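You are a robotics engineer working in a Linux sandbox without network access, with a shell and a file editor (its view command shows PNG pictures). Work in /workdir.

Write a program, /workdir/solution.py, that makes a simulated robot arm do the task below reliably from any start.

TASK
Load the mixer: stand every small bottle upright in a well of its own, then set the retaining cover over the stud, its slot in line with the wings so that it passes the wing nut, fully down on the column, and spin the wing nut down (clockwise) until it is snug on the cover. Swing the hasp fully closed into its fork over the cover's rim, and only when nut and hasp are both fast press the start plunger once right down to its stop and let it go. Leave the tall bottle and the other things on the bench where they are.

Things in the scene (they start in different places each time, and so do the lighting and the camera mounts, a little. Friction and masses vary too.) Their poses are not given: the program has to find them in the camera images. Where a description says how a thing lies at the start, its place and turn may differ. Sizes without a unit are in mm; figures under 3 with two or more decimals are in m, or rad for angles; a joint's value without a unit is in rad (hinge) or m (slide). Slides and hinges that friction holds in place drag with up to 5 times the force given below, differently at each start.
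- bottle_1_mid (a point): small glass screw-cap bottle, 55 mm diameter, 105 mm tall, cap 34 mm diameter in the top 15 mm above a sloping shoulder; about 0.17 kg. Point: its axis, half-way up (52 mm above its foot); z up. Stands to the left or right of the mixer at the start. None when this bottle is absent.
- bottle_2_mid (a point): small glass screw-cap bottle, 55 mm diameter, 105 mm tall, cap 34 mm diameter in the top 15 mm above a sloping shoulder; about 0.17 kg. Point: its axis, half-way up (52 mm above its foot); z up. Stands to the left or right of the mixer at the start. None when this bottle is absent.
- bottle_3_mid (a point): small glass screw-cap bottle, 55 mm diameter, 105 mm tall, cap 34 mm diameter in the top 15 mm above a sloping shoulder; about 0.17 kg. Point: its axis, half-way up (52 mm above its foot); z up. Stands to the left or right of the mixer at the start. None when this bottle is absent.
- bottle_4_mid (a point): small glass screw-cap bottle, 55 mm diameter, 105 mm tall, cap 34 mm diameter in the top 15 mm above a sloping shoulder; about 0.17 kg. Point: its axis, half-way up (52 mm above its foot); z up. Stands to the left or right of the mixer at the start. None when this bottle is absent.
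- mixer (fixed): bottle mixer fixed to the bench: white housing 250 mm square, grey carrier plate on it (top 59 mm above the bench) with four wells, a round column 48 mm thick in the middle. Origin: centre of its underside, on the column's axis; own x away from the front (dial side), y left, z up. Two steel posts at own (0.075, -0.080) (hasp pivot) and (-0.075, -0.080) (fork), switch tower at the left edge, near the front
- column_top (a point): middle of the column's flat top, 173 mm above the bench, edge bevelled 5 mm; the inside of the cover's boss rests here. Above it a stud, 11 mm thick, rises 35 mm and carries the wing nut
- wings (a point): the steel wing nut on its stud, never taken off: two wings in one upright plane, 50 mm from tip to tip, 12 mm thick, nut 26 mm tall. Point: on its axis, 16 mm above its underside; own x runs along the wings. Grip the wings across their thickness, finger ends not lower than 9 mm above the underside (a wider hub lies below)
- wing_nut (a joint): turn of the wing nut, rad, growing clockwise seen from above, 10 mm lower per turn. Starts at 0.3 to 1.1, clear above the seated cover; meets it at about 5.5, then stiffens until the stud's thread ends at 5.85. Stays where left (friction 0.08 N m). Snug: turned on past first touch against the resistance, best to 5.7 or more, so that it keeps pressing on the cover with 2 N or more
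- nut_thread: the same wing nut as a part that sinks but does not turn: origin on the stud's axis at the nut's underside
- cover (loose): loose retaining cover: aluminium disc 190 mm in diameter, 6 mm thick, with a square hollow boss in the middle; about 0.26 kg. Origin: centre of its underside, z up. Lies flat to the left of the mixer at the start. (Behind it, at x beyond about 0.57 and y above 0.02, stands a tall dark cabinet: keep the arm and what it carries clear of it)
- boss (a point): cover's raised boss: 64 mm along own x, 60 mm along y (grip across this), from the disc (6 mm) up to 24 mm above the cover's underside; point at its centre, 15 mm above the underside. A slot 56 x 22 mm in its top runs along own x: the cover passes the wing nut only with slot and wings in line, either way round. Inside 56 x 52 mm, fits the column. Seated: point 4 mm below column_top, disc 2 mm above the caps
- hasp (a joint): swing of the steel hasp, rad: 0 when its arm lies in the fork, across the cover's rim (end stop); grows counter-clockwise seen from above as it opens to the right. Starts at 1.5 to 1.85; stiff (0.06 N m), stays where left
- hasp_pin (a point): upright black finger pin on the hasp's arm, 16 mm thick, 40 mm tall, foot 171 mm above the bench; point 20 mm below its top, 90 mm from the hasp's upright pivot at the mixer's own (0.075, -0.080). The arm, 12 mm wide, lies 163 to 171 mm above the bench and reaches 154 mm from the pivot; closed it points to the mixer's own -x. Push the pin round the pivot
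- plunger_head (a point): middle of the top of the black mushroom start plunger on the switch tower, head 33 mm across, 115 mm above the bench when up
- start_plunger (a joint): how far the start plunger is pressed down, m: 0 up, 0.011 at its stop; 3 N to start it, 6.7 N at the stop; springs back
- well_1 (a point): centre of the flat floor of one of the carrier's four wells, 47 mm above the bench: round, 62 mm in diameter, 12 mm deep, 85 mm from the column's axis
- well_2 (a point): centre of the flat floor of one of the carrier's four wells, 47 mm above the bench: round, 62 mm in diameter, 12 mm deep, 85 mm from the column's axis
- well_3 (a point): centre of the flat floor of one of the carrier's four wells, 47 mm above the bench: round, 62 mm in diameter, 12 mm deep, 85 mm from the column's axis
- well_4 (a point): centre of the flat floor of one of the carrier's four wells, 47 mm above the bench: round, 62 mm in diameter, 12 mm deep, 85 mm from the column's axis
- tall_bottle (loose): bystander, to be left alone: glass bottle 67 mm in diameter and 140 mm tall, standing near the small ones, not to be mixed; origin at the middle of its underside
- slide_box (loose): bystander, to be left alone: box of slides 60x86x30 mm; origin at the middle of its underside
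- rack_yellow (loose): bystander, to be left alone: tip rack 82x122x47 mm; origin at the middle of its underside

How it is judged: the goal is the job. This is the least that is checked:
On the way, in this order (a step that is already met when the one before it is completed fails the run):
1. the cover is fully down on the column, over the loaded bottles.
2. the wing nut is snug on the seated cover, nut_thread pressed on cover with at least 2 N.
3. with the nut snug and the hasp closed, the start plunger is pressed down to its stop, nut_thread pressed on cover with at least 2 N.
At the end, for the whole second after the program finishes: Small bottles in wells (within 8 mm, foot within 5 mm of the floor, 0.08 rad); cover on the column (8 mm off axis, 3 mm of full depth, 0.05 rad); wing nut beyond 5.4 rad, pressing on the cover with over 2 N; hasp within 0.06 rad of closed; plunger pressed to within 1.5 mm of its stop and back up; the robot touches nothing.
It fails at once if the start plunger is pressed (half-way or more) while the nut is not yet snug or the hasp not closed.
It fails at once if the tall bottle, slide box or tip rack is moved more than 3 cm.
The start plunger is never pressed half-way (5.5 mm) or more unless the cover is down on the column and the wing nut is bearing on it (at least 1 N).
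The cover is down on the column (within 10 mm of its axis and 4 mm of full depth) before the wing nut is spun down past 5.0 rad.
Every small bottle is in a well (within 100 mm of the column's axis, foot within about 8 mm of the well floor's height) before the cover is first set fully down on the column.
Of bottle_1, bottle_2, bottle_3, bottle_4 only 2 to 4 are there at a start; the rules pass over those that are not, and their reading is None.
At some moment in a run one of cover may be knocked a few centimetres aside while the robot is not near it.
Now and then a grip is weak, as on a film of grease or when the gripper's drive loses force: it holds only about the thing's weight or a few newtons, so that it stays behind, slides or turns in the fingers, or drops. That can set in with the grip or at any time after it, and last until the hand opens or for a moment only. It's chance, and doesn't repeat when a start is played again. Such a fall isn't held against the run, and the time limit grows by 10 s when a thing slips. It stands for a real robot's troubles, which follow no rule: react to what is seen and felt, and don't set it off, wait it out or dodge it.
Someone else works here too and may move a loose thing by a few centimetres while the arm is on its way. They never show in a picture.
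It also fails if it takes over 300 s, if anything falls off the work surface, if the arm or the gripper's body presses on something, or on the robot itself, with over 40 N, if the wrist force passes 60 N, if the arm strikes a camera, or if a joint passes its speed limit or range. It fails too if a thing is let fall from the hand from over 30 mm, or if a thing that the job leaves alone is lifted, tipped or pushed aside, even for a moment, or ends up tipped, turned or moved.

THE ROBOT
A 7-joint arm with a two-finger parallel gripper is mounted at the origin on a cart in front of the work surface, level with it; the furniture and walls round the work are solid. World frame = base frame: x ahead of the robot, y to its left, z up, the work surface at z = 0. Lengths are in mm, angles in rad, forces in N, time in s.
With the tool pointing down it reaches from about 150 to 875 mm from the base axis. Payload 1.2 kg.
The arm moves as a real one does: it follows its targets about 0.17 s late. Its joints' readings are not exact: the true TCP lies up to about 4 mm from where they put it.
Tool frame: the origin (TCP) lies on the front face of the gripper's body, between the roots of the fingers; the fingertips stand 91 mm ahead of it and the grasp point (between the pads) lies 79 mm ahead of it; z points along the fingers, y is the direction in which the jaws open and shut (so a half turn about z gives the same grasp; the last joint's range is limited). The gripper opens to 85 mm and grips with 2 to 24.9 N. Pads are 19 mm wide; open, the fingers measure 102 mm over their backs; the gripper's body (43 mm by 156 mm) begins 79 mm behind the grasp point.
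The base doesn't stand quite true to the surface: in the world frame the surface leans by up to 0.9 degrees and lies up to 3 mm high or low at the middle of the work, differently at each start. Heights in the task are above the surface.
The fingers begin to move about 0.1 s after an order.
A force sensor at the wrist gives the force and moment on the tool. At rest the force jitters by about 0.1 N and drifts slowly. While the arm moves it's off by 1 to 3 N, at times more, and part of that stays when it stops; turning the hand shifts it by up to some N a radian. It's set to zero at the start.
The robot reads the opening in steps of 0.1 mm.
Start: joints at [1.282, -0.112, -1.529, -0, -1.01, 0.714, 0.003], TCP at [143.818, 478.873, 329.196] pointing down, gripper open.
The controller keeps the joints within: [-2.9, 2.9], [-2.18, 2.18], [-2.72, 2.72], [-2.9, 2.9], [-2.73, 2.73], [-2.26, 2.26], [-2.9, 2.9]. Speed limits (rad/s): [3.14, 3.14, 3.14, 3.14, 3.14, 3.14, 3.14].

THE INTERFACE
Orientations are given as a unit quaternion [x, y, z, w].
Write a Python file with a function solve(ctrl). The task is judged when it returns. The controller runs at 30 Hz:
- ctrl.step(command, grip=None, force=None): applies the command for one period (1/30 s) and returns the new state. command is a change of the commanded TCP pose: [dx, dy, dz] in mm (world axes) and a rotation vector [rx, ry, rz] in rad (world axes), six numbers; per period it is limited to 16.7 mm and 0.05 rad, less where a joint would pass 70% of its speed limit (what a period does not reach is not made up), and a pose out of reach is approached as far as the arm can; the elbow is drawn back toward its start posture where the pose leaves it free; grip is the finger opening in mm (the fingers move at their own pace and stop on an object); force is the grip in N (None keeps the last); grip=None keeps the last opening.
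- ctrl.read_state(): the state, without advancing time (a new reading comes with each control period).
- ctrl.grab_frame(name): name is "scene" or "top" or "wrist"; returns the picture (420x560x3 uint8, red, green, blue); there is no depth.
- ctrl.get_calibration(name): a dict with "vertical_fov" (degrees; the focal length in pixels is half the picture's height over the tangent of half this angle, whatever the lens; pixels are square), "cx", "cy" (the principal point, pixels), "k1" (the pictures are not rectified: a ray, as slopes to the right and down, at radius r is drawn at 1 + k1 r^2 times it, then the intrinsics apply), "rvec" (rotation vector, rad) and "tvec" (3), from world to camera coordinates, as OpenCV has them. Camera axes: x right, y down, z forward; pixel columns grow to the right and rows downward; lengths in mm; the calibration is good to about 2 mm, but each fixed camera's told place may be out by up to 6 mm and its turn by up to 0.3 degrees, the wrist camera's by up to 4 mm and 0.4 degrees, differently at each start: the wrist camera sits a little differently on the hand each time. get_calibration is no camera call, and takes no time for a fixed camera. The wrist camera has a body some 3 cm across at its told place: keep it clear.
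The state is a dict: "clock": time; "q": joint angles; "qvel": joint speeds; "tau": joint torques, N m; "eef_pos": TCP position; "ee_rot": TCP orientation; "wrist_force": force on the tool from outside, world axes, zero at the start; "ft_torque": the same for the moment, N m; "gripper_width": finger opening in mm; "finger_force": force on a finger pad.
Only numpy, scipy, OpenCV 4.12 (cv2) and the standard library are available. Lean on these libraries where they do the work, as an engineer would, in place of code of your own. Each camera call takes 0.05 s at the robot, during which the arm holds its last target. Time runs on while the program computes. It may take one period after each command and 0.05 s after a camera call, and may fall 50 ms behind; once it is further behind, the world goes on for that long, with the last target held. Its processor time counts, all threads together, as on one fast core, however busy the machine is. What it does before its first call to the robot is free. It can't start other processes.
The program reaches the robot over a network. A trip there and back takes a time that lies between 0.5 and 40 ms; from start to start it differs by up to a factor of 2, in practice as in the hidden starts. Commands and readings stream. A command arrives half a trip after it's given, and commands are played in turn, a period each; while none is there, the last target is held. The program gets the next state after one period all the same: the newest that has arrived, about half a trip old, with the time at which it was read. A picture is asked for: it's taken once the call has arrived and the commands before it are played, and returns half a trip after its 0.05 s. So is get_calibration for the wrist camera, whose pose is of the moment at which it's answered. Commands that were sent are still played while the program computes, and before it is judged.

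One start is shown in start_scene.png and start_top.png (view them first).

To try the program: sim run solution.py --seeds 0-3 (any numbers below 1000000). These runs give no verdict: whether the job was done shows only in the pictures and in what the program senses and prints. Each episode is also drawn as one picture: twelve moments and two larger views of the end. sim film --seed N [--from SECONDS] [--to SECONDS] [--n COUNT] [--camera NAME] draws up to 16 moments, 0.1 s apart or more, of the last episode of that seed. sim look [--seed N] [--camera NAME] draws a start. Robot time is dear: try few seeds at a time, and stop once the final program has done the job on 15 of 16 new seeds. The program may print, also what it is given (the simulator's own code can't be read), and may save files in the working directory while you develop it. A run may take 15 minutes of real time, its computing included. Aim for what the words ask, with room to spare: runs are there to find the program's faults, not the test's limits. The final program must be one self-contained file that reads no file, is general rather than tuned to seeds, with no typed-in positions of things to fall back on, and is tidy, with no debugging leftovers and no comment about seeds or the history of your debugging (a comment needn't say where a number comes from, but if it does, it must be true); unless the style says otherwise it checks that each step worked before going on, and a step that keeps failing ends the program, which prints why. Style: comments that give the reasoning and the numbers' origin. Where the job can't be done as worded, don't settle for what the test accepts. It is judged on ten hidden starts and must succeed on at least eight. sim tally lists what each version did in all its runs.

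View /workdir/start_scene.png

View /workdir/start_top.png

```bash
cd /workdir; ls -la; sim --help; sim run --help; sim look --help; sim film --help; nproc; python3 -V; python3 -c "import matplotlib"
```

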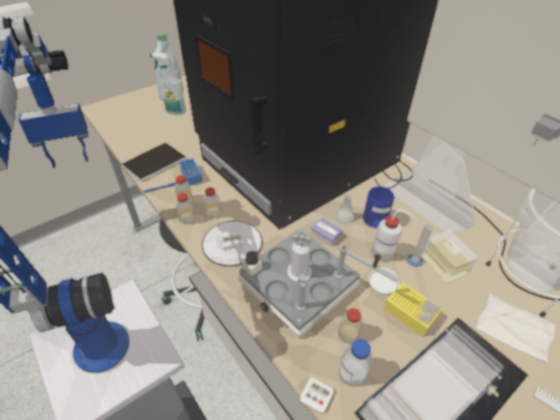

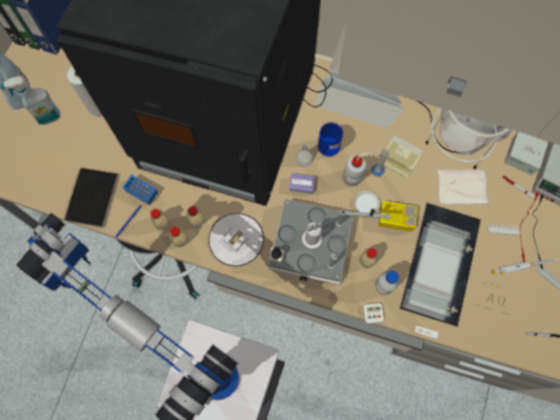

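```text
total 596
drwxr-xr-x  3 agent agent   4096 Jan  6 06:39 .
drwxr-xr-x 23 root  root    4096 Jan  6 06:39 ..
drwxr-xr-x  2 agent agent   4096 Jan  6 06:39 pics
-rw-r--r--  1 agent agent 272912 Jan  1  1970 start_scene.png
-rw-r--r--  1 agent agent 320469 Jan  1  1970 start_top.png
usage: sim [-h] {run,look,film,tally} ...

positional arguments:
  {run,look,film,tally}

options:
  -h, --help            show this help message and exit
usage: sim run [-h] [--seeds SEEDS] [--film] program

positional arguments:
  program

options:
  -h, --help     show this help message and exit
  --seeds SEEDS
  --film
usage: sim look [-h] [--seed SEED] [--camera CAMERA]

options:
  -h, --help       show this help message and exit
  --seed SEED
  --camera CAMERA
usage: sim film [-h] [--seed SEED] [--from START] [--to STOP] [--n N]
                [--camera CAMERA]

options:
  -h, --help       show this help message and exit
  --seed SEED
  --from START
  --to STOP
  --n N
  --camera CAMERA
4
Python 3.13.15
Traceback (most recent call last):
  File "<string>", line 1, in <module>
    import matplotlib
ModuleNotFoundError: No module named 'matplotlib'
```

```bash
cd /workdir; python3 -c "
import cv2,numpy as np
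a=cv2.imread('start_scene.png')[150:420,140:460];b=cv2.imread('start_top.png')[130:330,120:440]
cv2.imwrite('pics/z.png',np.vstack([cv2.resize(a,None,fx=4,fy=4,interpolation=cv2.INTER_CUBIC),cv2.resize(b,None,fx=4,fy=4,interpolation=cv2.INTER_CUBIC)]))"
sim look --seed 1; sim look --seed 2 --camera wrist; sim look --seed 3 --camera top; ls pics; sim tally
```

View /workdir/pics/z.png

```text
picture: /workdir/pics/look_1.png
picture: /workdir/pics/look_2.png
picture: /workdir/pics/look_3.png
look_1.png
look_2.png
look_3.png
z.png
no runs yet
```

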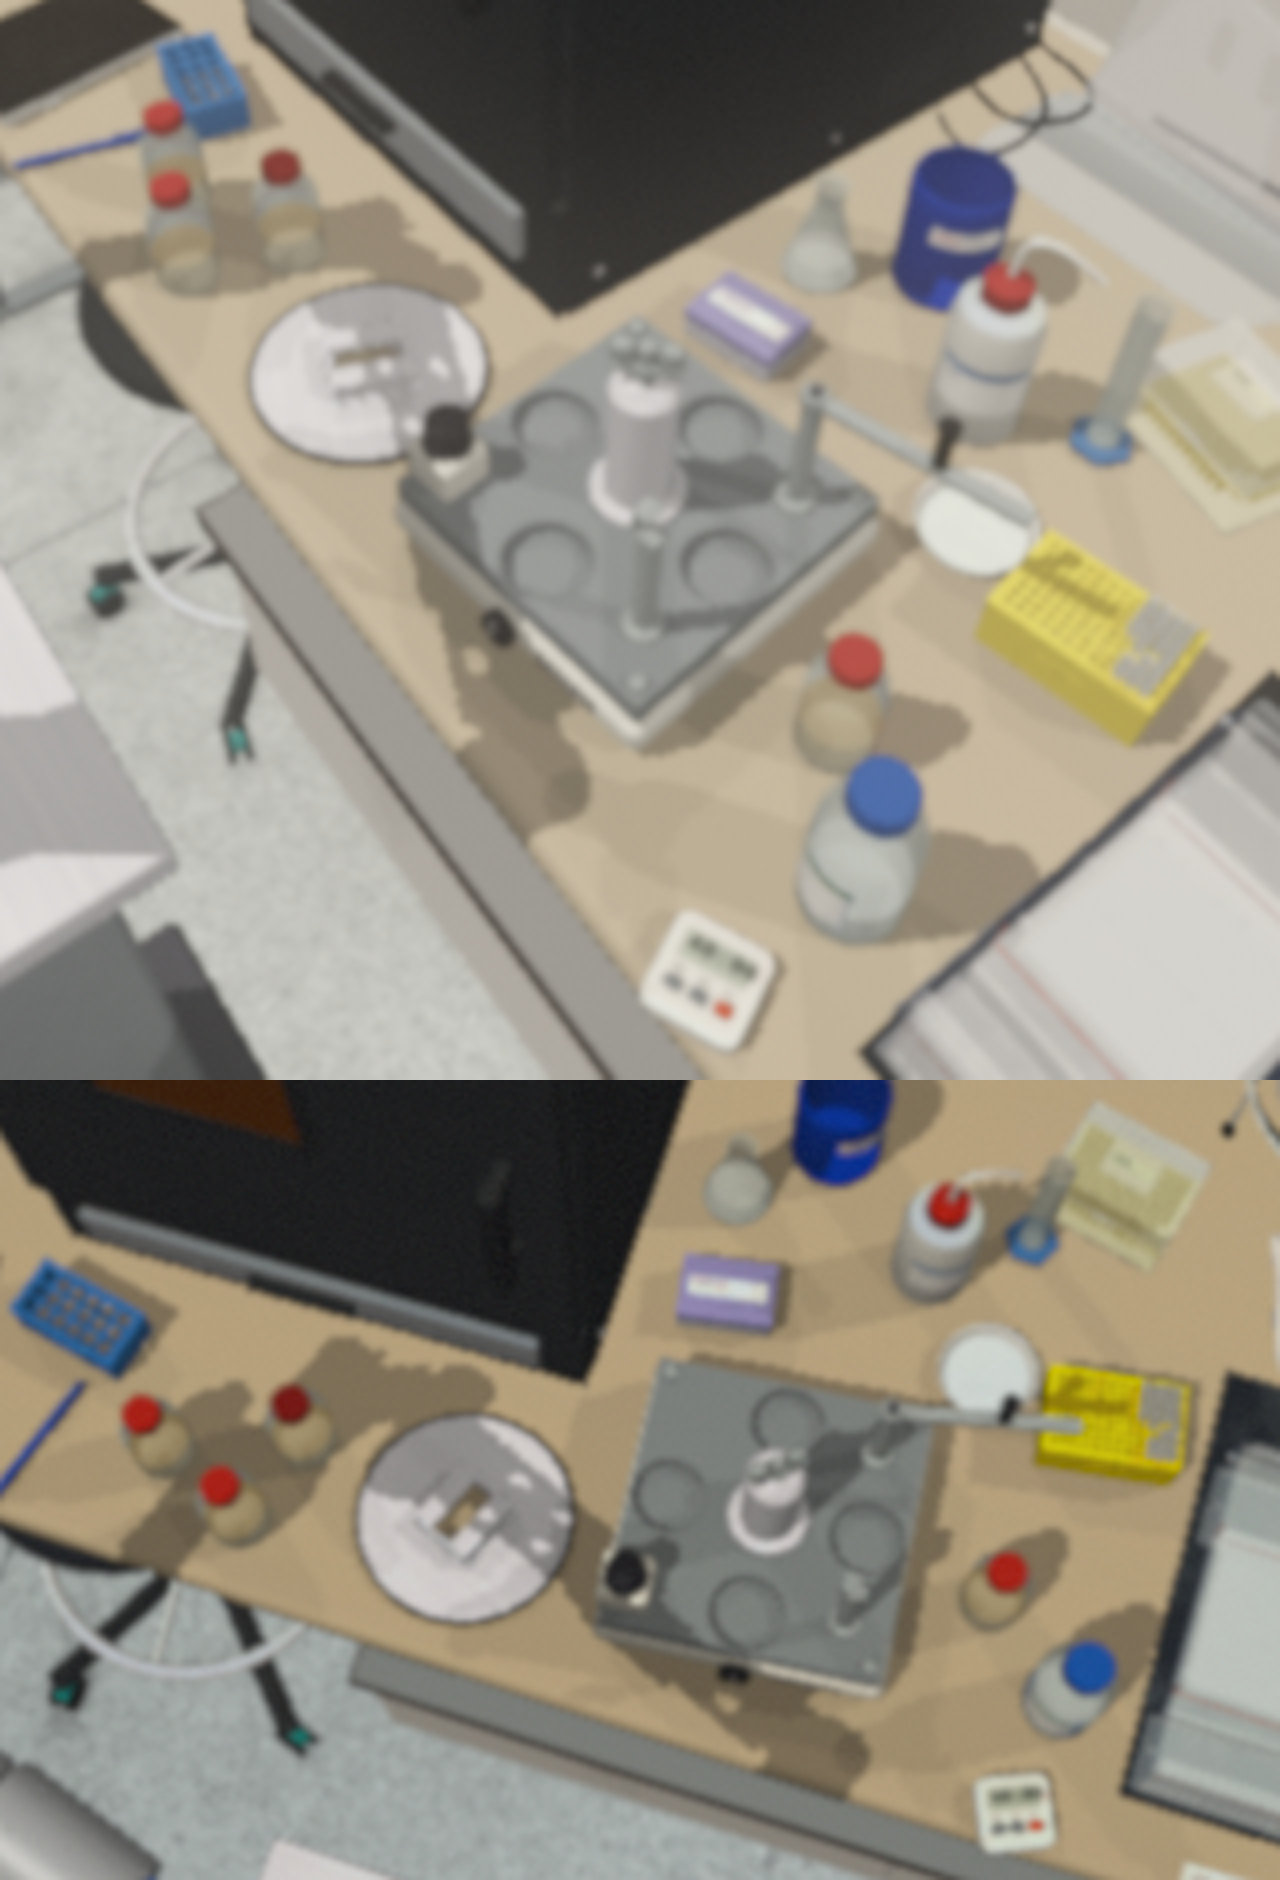

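View /workdir/pics/look_1.png

View /workdir/pics/look_2.png

View /workdir/pics/look_3.png

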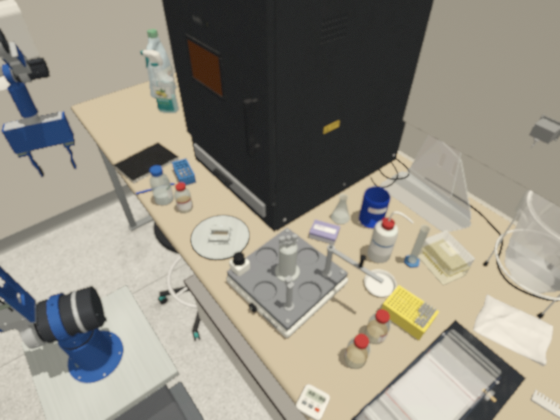

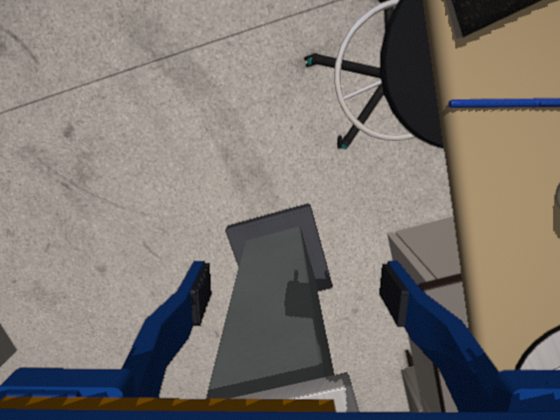

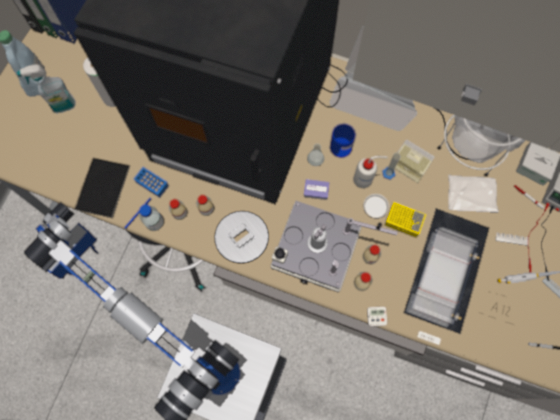

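```bash
cd /workdir; mkdir -p dev data; cat > dev/p0.py <<'E'
import numpy as np, cv2, pickle, time
def solve(ctrl):
    np.set_printoptions(precision=4,suppress=True)
    s=ctrl.read_state(); print(s)
    d={'s':s}
    for n in ('scene','top','wrist'):
        im=ctrl.grab_frame(n); c=ctrl.get_calibration(n); print(n,c); d[n]=(im,c)
    import os
    print(os.getcwd(), os.listdir('.'))
    pickle.dump(d,open('data/p0_%d.pkl'%int(time.time()*1000%1e8),'wb'))
E
sim run dev/p0.py --seeds 0-1; ls data pics; for i in 4 5 6 7 8 9 10 11 12 13 14 15; do sim look --seed $i --camera top >/dev/null; done; python3 -c "
import cv2,numpy as np
ims=[cv2.resize(cv2.imread('pics/look_%d.png'%i)[140:330,110:440],None,fx=1.7,fy=1.7,interpolation=cv2.INTER_CUBIC) for i in range(4,16)]
cv2.imwrite('pics/z.png',np.vstack([np.hstack(ims[i:i+3]) for i in range(0,12,3)]))"
```

View /workdir/pics/z.png

```text
seed 0: ran (1.5 s)
  peaks (forces smoothed over 0.04 s; joint_speed as a share of its limit): {'wrist_N': 0.08, 'joint_speed': 0.0}
  printed:
    {'clock': 0.0, 'q': array([ 1.285 , -0.1079, -1.5294,  0.    , -1.0157,  0.7111,  0.0034]), 'qvel': array([-0.0015, -0.0008, -0.0009,  0.0001, -0.0017,  0.0052,  0.0002]), 'tau': array([ -0.0372, -12.9244,  18.0128,  -0.5076,   1.241 ,   0.0658,
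             0.0114]), 'eef_pos': array([142.1717, 478.5129, 326.897 ]), 'ee_rot': array([-0.5978,  0.8016, -0.002 , -0.0027]), 'wrist_force': array([0., 0., 0.]), 'ft_torque': array([-0.0015, -0.001 , -0.0023]), 'finger_force': 0.0, 'gripper_width': 84.6}
    scene {'vertical_fov': 58.062997584049015, 'cx': 276.2795752354911, 'cy': 216.13348811187558, 'k1': -0.04837459526636774, 'rvec': array([ 2.2509, -0.7927,  0.2838]), 'tvec': array([-441.3735,  337.1356,  965.1434])}
    top {'vertical_fov': 43.20137032220033, 'cx': 280.4865041281167, 'cy': 207.60834976503844, 'k1': -0.13963851735441937, 'rvec': array([ 2.3321, -1.6217,  0.276 ]), 'tvec': array([-194.8452,  559.5406, 1679.8943])}
    wrist {'vertical_fov': 64.04661792767749, 'cx': 275.5910117997648, 'cy': 210.1023680237438, 'k1': -0.011272693838725556, 'rvec': array([-2.821 ,  0.4093,  0.0609]), 'tvec': array([  8.3647, 438.5901, 538.0201])}
    /workdir ['start_scene.png', 'dev', 'data', 'pics', 'start_top.png']
seed 1: ran (1.49 s)
  peaks (forces smoothed over 0.04 s; joint_speed as a share of its limit): {'wrist_N': 0.29, 'joint_speed': 0.01}
  printed:
    {'clock': 0.0, 'q': array([ 1.2852, -0.1078, -1.5338,  0.0001, -1.0155,  0.7111,  0.0028]), 'qvel': array([-0.001 ,  0.0018, -0.0002,  0.0001, -0.0086,  0.0036, -0.0004]), 'tau': array([ -0.2191, -12.7907,  15.2774,  -0.4893,   1.2764,   0.0434,
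             0.0112]), 'eef_pos': array([141.7849, 477.5707, 324.5172]), 'ee_rot': array([-0.5981,  0.8014, -0.0033, -0.0045]), 'wrist_force': array([0., 0., 0.]), 'ft_torque': array([ 0.0023, -0.0052,  0.0015]), 'finger_force': 0.0, 'gripper_width': 84.6}
    scene {'vertical_fov': 58.062997584049015, 'cx': 276.2795752354911, 'cy': 216.13348811187558, 'k1': -0.04837459526636774, 'rvec': array([ 2.2641, -0.7825,  0.2999]), 'tvec': array([-460.657 ,  358.9793,  944.5656])}
    top {'vertical_fov': 43.20137032220033, 'cx': 280.4865041281167, 'cy': 207.60834976503844, 'k1': -0.13963851735441937, 'rvec': array([ 2.3372, -1.6623,  0.2467]), 'tvec': array([-185.2023,  529.4298, 1691.4764])}
    wrist {'vertical_fov': 64.04661792767749, 'cx': 275.5910117997648, 'cy': 210.1023680237438, 'k1': -0.011272693838725556, 'rvec': array([-2.8167,  0.4076,  0.0617]), 'tvec': array([  8.0851, 436.1814, 537.1409])}
    /workdir ['start_scene.png', 'dev', 'data', 'pics', 'start_top.png']
2 run
data:
p0_17651380.pkl
p0_17652662.pkl

pics:
look_1.png
look_2.png
look_3.png
z.png
```

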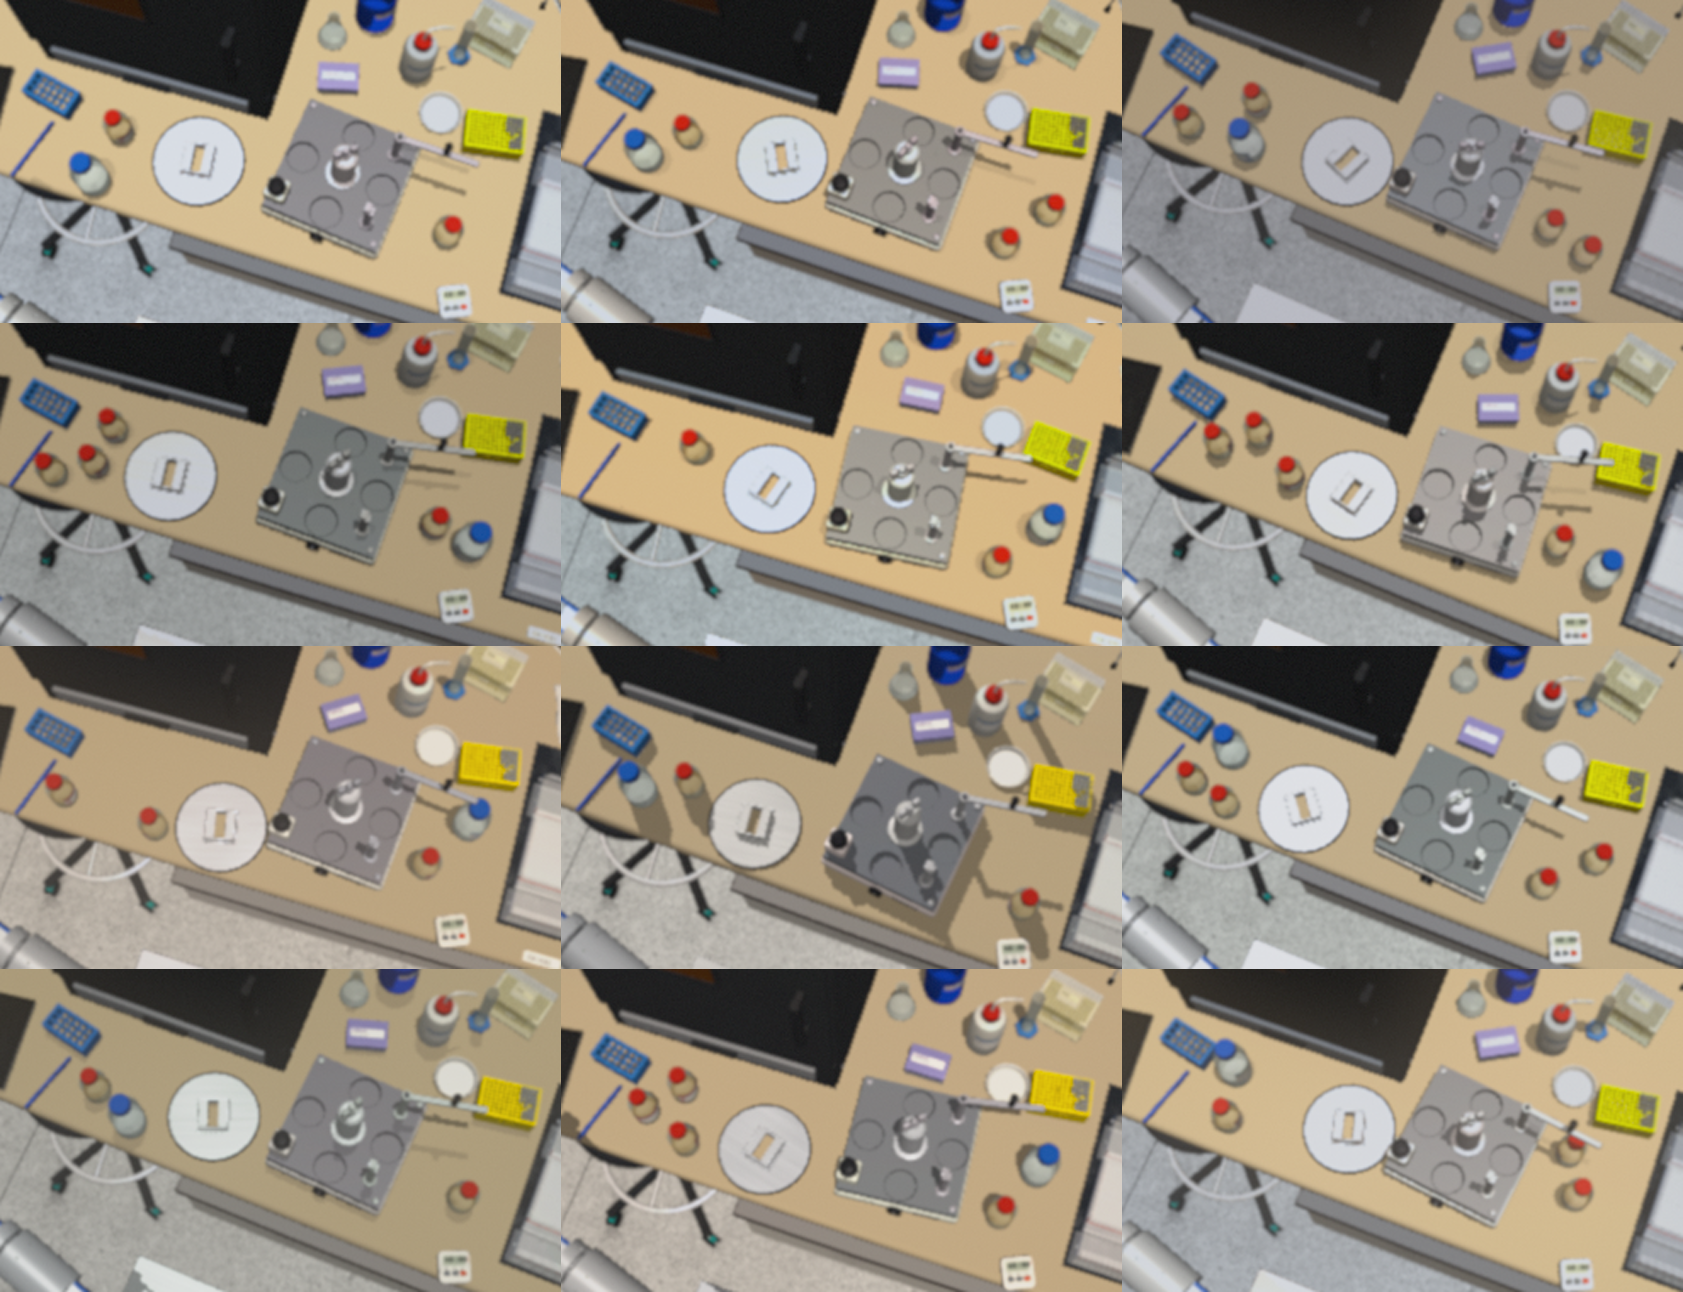

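```bash
cd /workdir; cat > dev/a0.py <<'E'
import numpy as np, cv2, pickle,glob
from scipy.spatial.transform import Rotation as Ro
np.set_printoptions(precision=4,suppress=True)
out=[]
for f in sorted(glob.glob('data/p0*')):
    d=pickle.load(open(f,'rb')); s=d['s']
    Rt=Ro.from_quat(s['ee_rot']).as_matrix()
    print(Rt)
    for n in ('scene','top','wrist'):
        c=d[n][1]; R=cv2.Rodrigues(c['rvec'])[0]; C=-R.T@c['tvec']; print(n,C)
    print(Rt.T@(C-s['eef_pos'])); print(Rt.T@R.T)
    for z in (0,):
        im,c=d['top']; f=210/np.tan(np.radians(c['vertical_fov'])/2)
        X,Y=np.meshgrid(np.arange(900,100,-1.),np.arange(700,-700,-1.),indexing='ij')
        P=np.stack([X,Y,0*X+z],-1)@cv2.Rodrigues(c['rvec'])[0].T+c['tvec']
        u=P[...,:2]/P[...,2:];u*=1+c['k1']*(u**2).sum(-1,keepdims=True);u=(u*f+[c['cx'],c['cy']]).astype(np.float32)
        o=cv2.remap(im[...,::-1].copy(),u,None,cv2.INTER_CUBIC)
        for x in range(200,900,100): cv2.line(o,(0,900-x),(1400,900-x),(0,255,0)); cv2.putText(o,str(x),(0,900-x),0,.5,(0,0,255))
        for y in range(-600,700,100): cv2.line(o,(700-y,0),(700-y,800),(0,255,0)); cv2.putText(o,str(y),(700-y,790),0,.5,(0,0,255))
        out.append(o)
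cv2.imwrite('pics/z.png',np.vstack(out))
E
python3 dev/a0.py
```

View /workdir/pics/z.png

```text
[[-0.2844 -0.9587 -0.0032]
 [-0.9586  0.2844 -0.0106]
 [ 0.011   0.0001 -0.9999]]
scene [ 128.8877 -603.0282  923.5908]
top [  51.9914 -203.0317 1769.6788]
wrist [155.3276 553.3382 385.396 ]
[-75.8131   8.5723 -61.7191]
[[-0.0009  0.9591  0.283 ]
 [-1.     -0.0009 -0.    ]
 [ 0.0003 -0.283   0.9591]]
[[-0.2852 -0.9585 -0.0019]
 [-0.9585  0.2852 -0.0065]
 [ 0.0067  0.     -1.    ]]
scene [ 101.5177 -629.8102  912.6917]
top [  30.7346 -208.5657 1768.7993]
wrist [155.6835 554.0812 388.1411]
[-75.8686   8.6004 -61.7572]
[[-0.001   0.9592  0.2828]
 [-1.     -0.001   0.    ]
 [ 0.0003 -0.2828  0.9592]]
```

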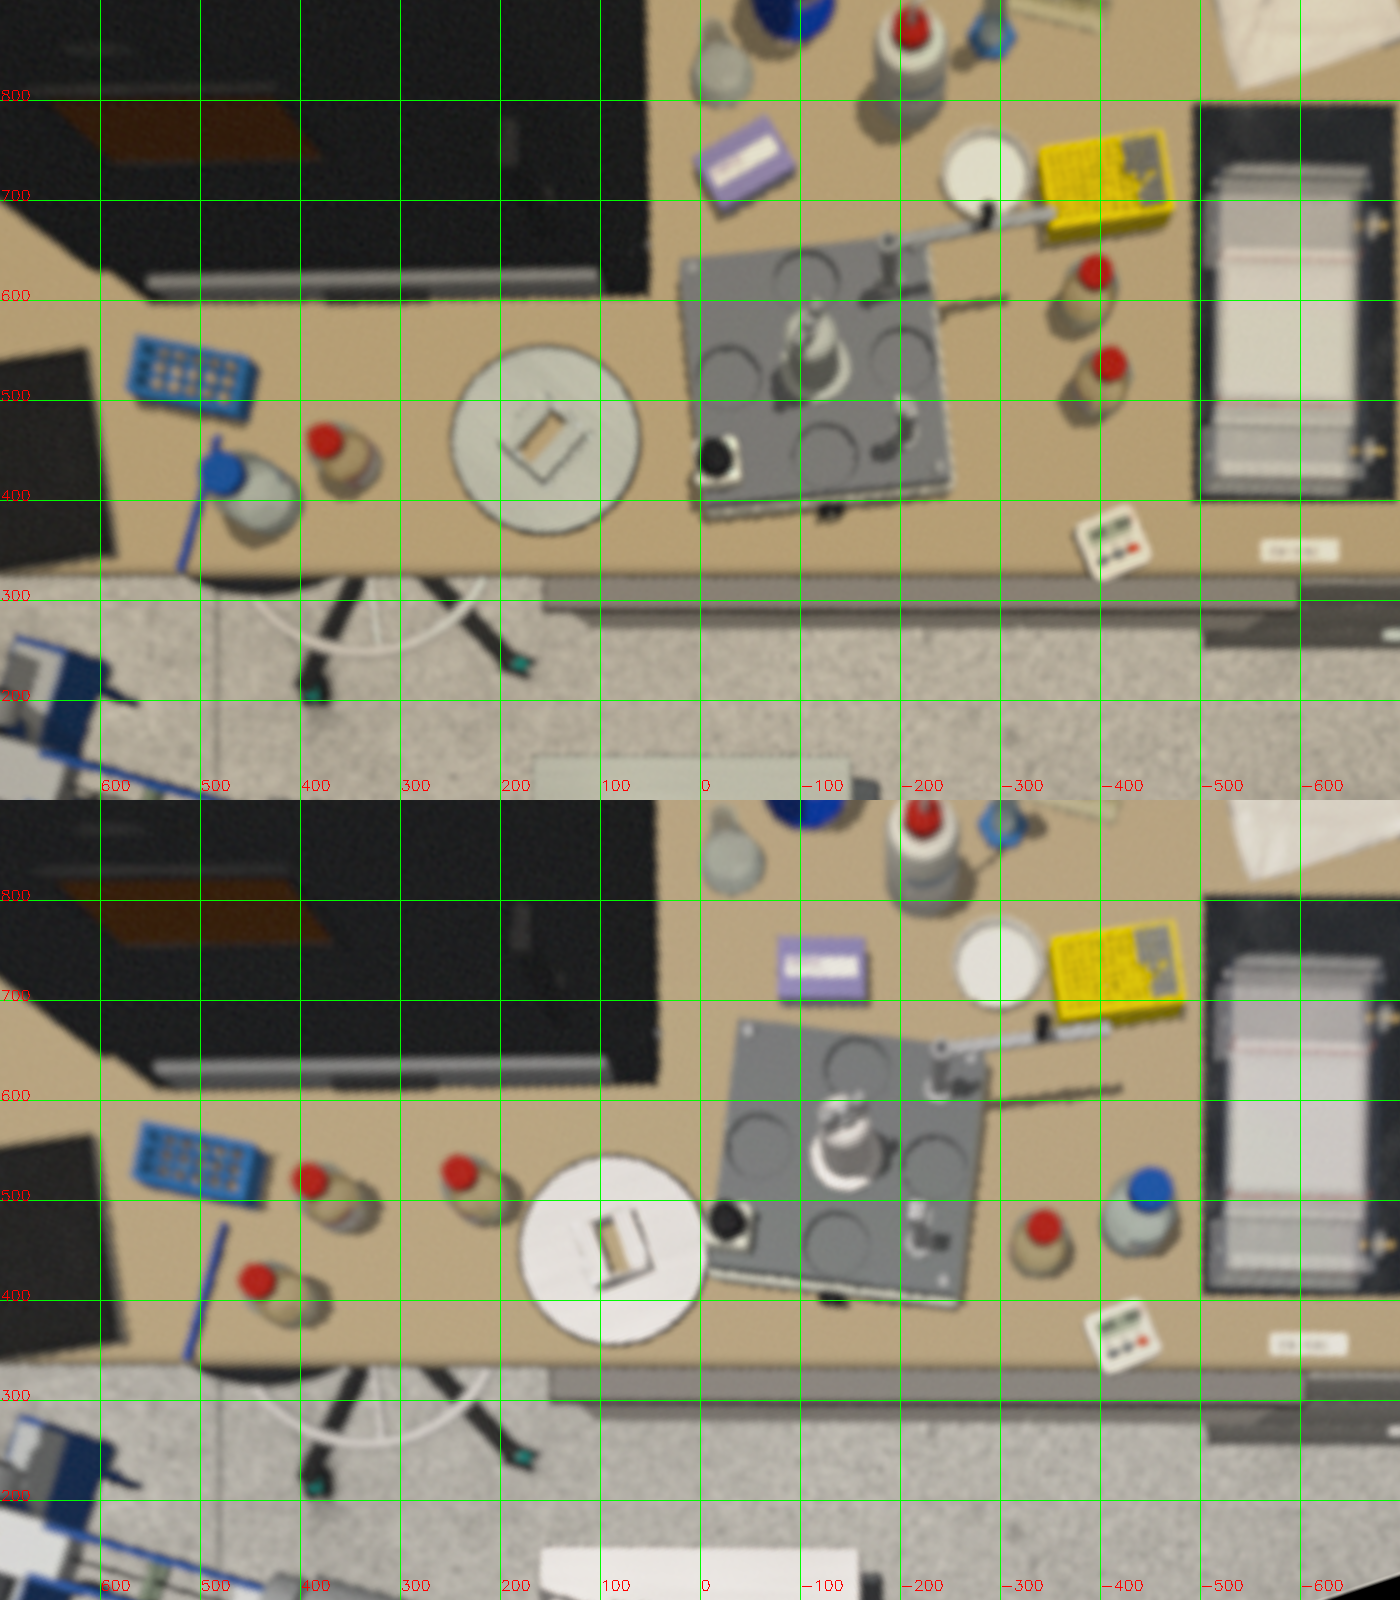

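```bash
cd /workdir; cat > dev/p1.py <<'E'
import numpy as np, cv2, pickle, time
from scipy.spatial.transform import Rotation as Ro
def rot(psi):
    c,s=np.cos(psi),np.sin(psi)
    return np.array([[-c,-s,0],[-s,c,0],[0,0,-1.]])
def solve(ctrl):
    np.set_printoptions(precision=3,suppress=True,linewidth=150)
    s=ctrl.read_state(); shots=[]; log=[]
    cur={'p':s['eef_pos'].copy(),'psi':1.282}
    def step(d,grip=None):
        s=ctrl.step(d,grip=grip); log.append((cur['p'].copy(),cur['psi'],s)); return s
    def go(p,psi,v=250,w=1.1):
        p=np.array(p,float); p0=cur['p'].copy(); a0=cur['psi']
        n=int(30*max(1.57*np.linalg.norm(p-p0)/v,1.57*abs(psi-a0)/w,.4))
        for i in range(1,n+1):
            u=.5-.5*np.cos(np.pi*i/n); pp=p0+u*(p-p0); aa=a0+u*(psi-a0)
            d=np.r_[pp-cur['p'],0,0,aa-cur['psi']]; cur['p']=pp;cur['psi']=aa; step(d)
        for i in range(18): s=step(np.zeros(6))
        print(p,psi,'err',s['eef_pos']-p,Ro.from_matrix(Ro.from_quat(s['ee_rot']).as_matrix()@rot(psi).T).as_rotvec(),'q',s['q'],'F',s['wrist_force'])
    def shot(n,tag):
        im=ctrl.grab_frame(n); c=ctrl.get_calibration(n); shots.append((tag,n,im,c,ctrl.read_state()))
    shot('top','top');shot('scene','scene');shot('wrist','start')
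    for g in (50,20,0,85):
        for i in range(30): step(np.zeros(6),g)
        shot('wrist','g%d'%g)
    go([380,380,330],1.57); shot('wrist','left')
    go([440,330,290],2.4); shot('wrist','left2'); shot('scene','arm')
    go([440,120,300],1.57); shot('wrist','cover')
    go([440,120,200],1.57); shot('wrist','cover2')
    go([440,120,350],1.57)
    for psi,z in ((1.57,380),(1.57,320),(0,320),(0,380),(-1.57,380),(-1.57,320),(-2.7,320)):
        go([520,-115,z],psi); shot('wrist','mix')
    shot('scene','arm')
    go([500,-330,350],-1.57); shot('wrist','right')
    go([520,-115,330],0)
    for i in range(30): step(np.zeros(6),0)
    shot('scene','arm')
    pickle.dump((shots,log),open('data/p1_%d.pkl'%int(time.time()*1000%1e8),'wb'))
E
sim run dev/p1.py --seeds 0; cat > dev/sheet.py <<'E'
import sys,pickle,cv2,numpy as np
def sheet(ims,cols=3,out='pics/z.png'):
    ims=list(ims)
    while len(ims)%cols: ims.append(ims[0]*0)
    cv2.imwrite(out,np.vstack([np.hstack(ims[i:i+cols]) for i in range(0,len(ims),cols)])[...,::-1])
E
python3 -c "
import sys;sys.path.insert(0,'dev')
from sheet import *;import glob
sh,log=pickle.load(open(sorted(glob.glob('data/p1*'))[-1],'rb'))
sheet([s[2] for s in sh[3:12]]);sheet([s[2] for s in sh[12:]],out='pics/z2.png')"
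```

View /workdir/pics/z.png

View /workdir/pics/z2.png

```text
seed 0: ran (34.61 s)
  peaks (forces smoothed over 0.04 s; joint_speed as a share of its limit): {'wrist_N': 1.01, 'joint_speed': 0.46}
  printed:
    [380. 380. 330.] 1.57 err [-0.348  2.265  2.331] [0.    0.    0.002] q [ 0.791 -0.015 -1.437  0.    -0.974  0.746 -0.781] F [-0.433  0.897  0.266]
    [440. 330. 290.] 2.4 err [1.23  1.141 2.619] [ 0.    -0.    -0.001] q [ 0.647  0.022 -1.478  0.    -0.942  0.698 -1.752] F [-2.129 -0.714 -0.008]
    [440. 120. 300.] 1.57 err [1.096 3.065 2.263] [ 0.001 -0.001  0.002] q [ 0.275 -0.216 -1.668  0.001 -1.039  0.65  -1.297] F [-0.794  0.875  0.232]
    [440. 120. 200.] 1.57 err [1.828 0.345 2.646] [ 0.    -0.001 -0.003] q [ 0.269 -0.179 -1.833  0.    -0.97   0.517 -1.298] F [-0.672  0.077 -0.22 ]
    [440. 120. 350.] 1.57 err [1.546 0.255 2.215] [-0.     0.    -0.003] q [ 0.269 -0.217 -1.571 -0.    -1.063  0.724 -1.298] F [-1.349  0.264 -0.136]
    [ 520. -115.  380.] 1.57 err [2.22  3.317 2.348] [ 0.    -0.     0.004] q [-0.208 -0.023 -1.349  0.001 -0.998  0.818 -1.782] F [ 0.289 -0.155 -0.494]
    [ 520. -115.  320.] 1.57 err [1.861 0.179 2.552] [-0.    -0.001 -0.003] q [-0.214 -0.026 -1.466  0.    -0.973  0.728 -1.781] F [-0.662  0.448 -0.229]
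    [ 520. -115.  320.] 0 err [1.689 0.205 2.366] [-0.    -0.    -0.004] q [-0.214 -0.026 -1.467 -0.    -0.973  0.728 -0.209] F [ 1.621 -1.506 -0.161]
    [ 520. -115.  380.] 0 err [1.401 0.268 2.158] [ 0.     0.    -0.003] q [-0.214 -0.024 -1.35  -0.    -0.998  0.818 -0.21 ] F [ 2.026 -1.719 -0.473]
    [ 520. -115.  380.] -1.57 err [1.736 0.367 2.331] [-0.     0.    -0.003] q [-0.213 -0.023 -1.349 -0.    -0.997  0.819  1.36 ] F [-0.388 -4.069 -0.194]
    [ 520. -115.  320.] -1.57 err [1.873 0.337 2.622] [-0.    -0.001 -0.003] q [-0.213 -0.026 -1.467 -0.    -0.972  0.728  1.36 ] F [-0.666 -4.121  0.203]
    [ 520. -115.  320.] -2.7 err [1.625 0.389 2.341] [-0.    -0.    -0.003] q [-0.213 -0.027 -1.467 -0.    -0.973  0.728  2.49 ] F [-2.632 -3.437 -0.195]
    [ 500. -330.  350.] -1.57 err [2.653 2.22  2.2  ] [0.    0.    0.002] q [-0.575  0.137 -1.251  0.    -0.922  0.831  0.993] F [-0.048 -4.547  0.244]
    [ 520. -115.  330.] 0 err [1.654 0.227 2.347] [ 0.    -0.    -0.003] q [-0.214 -0.027 -1.449  0.    -0.977  0.743 -0.211] F [ 1.905 -1.742  0.016]
seed 0 drawn, picture: /workdir/pics/film_3_0.png
1 run
```

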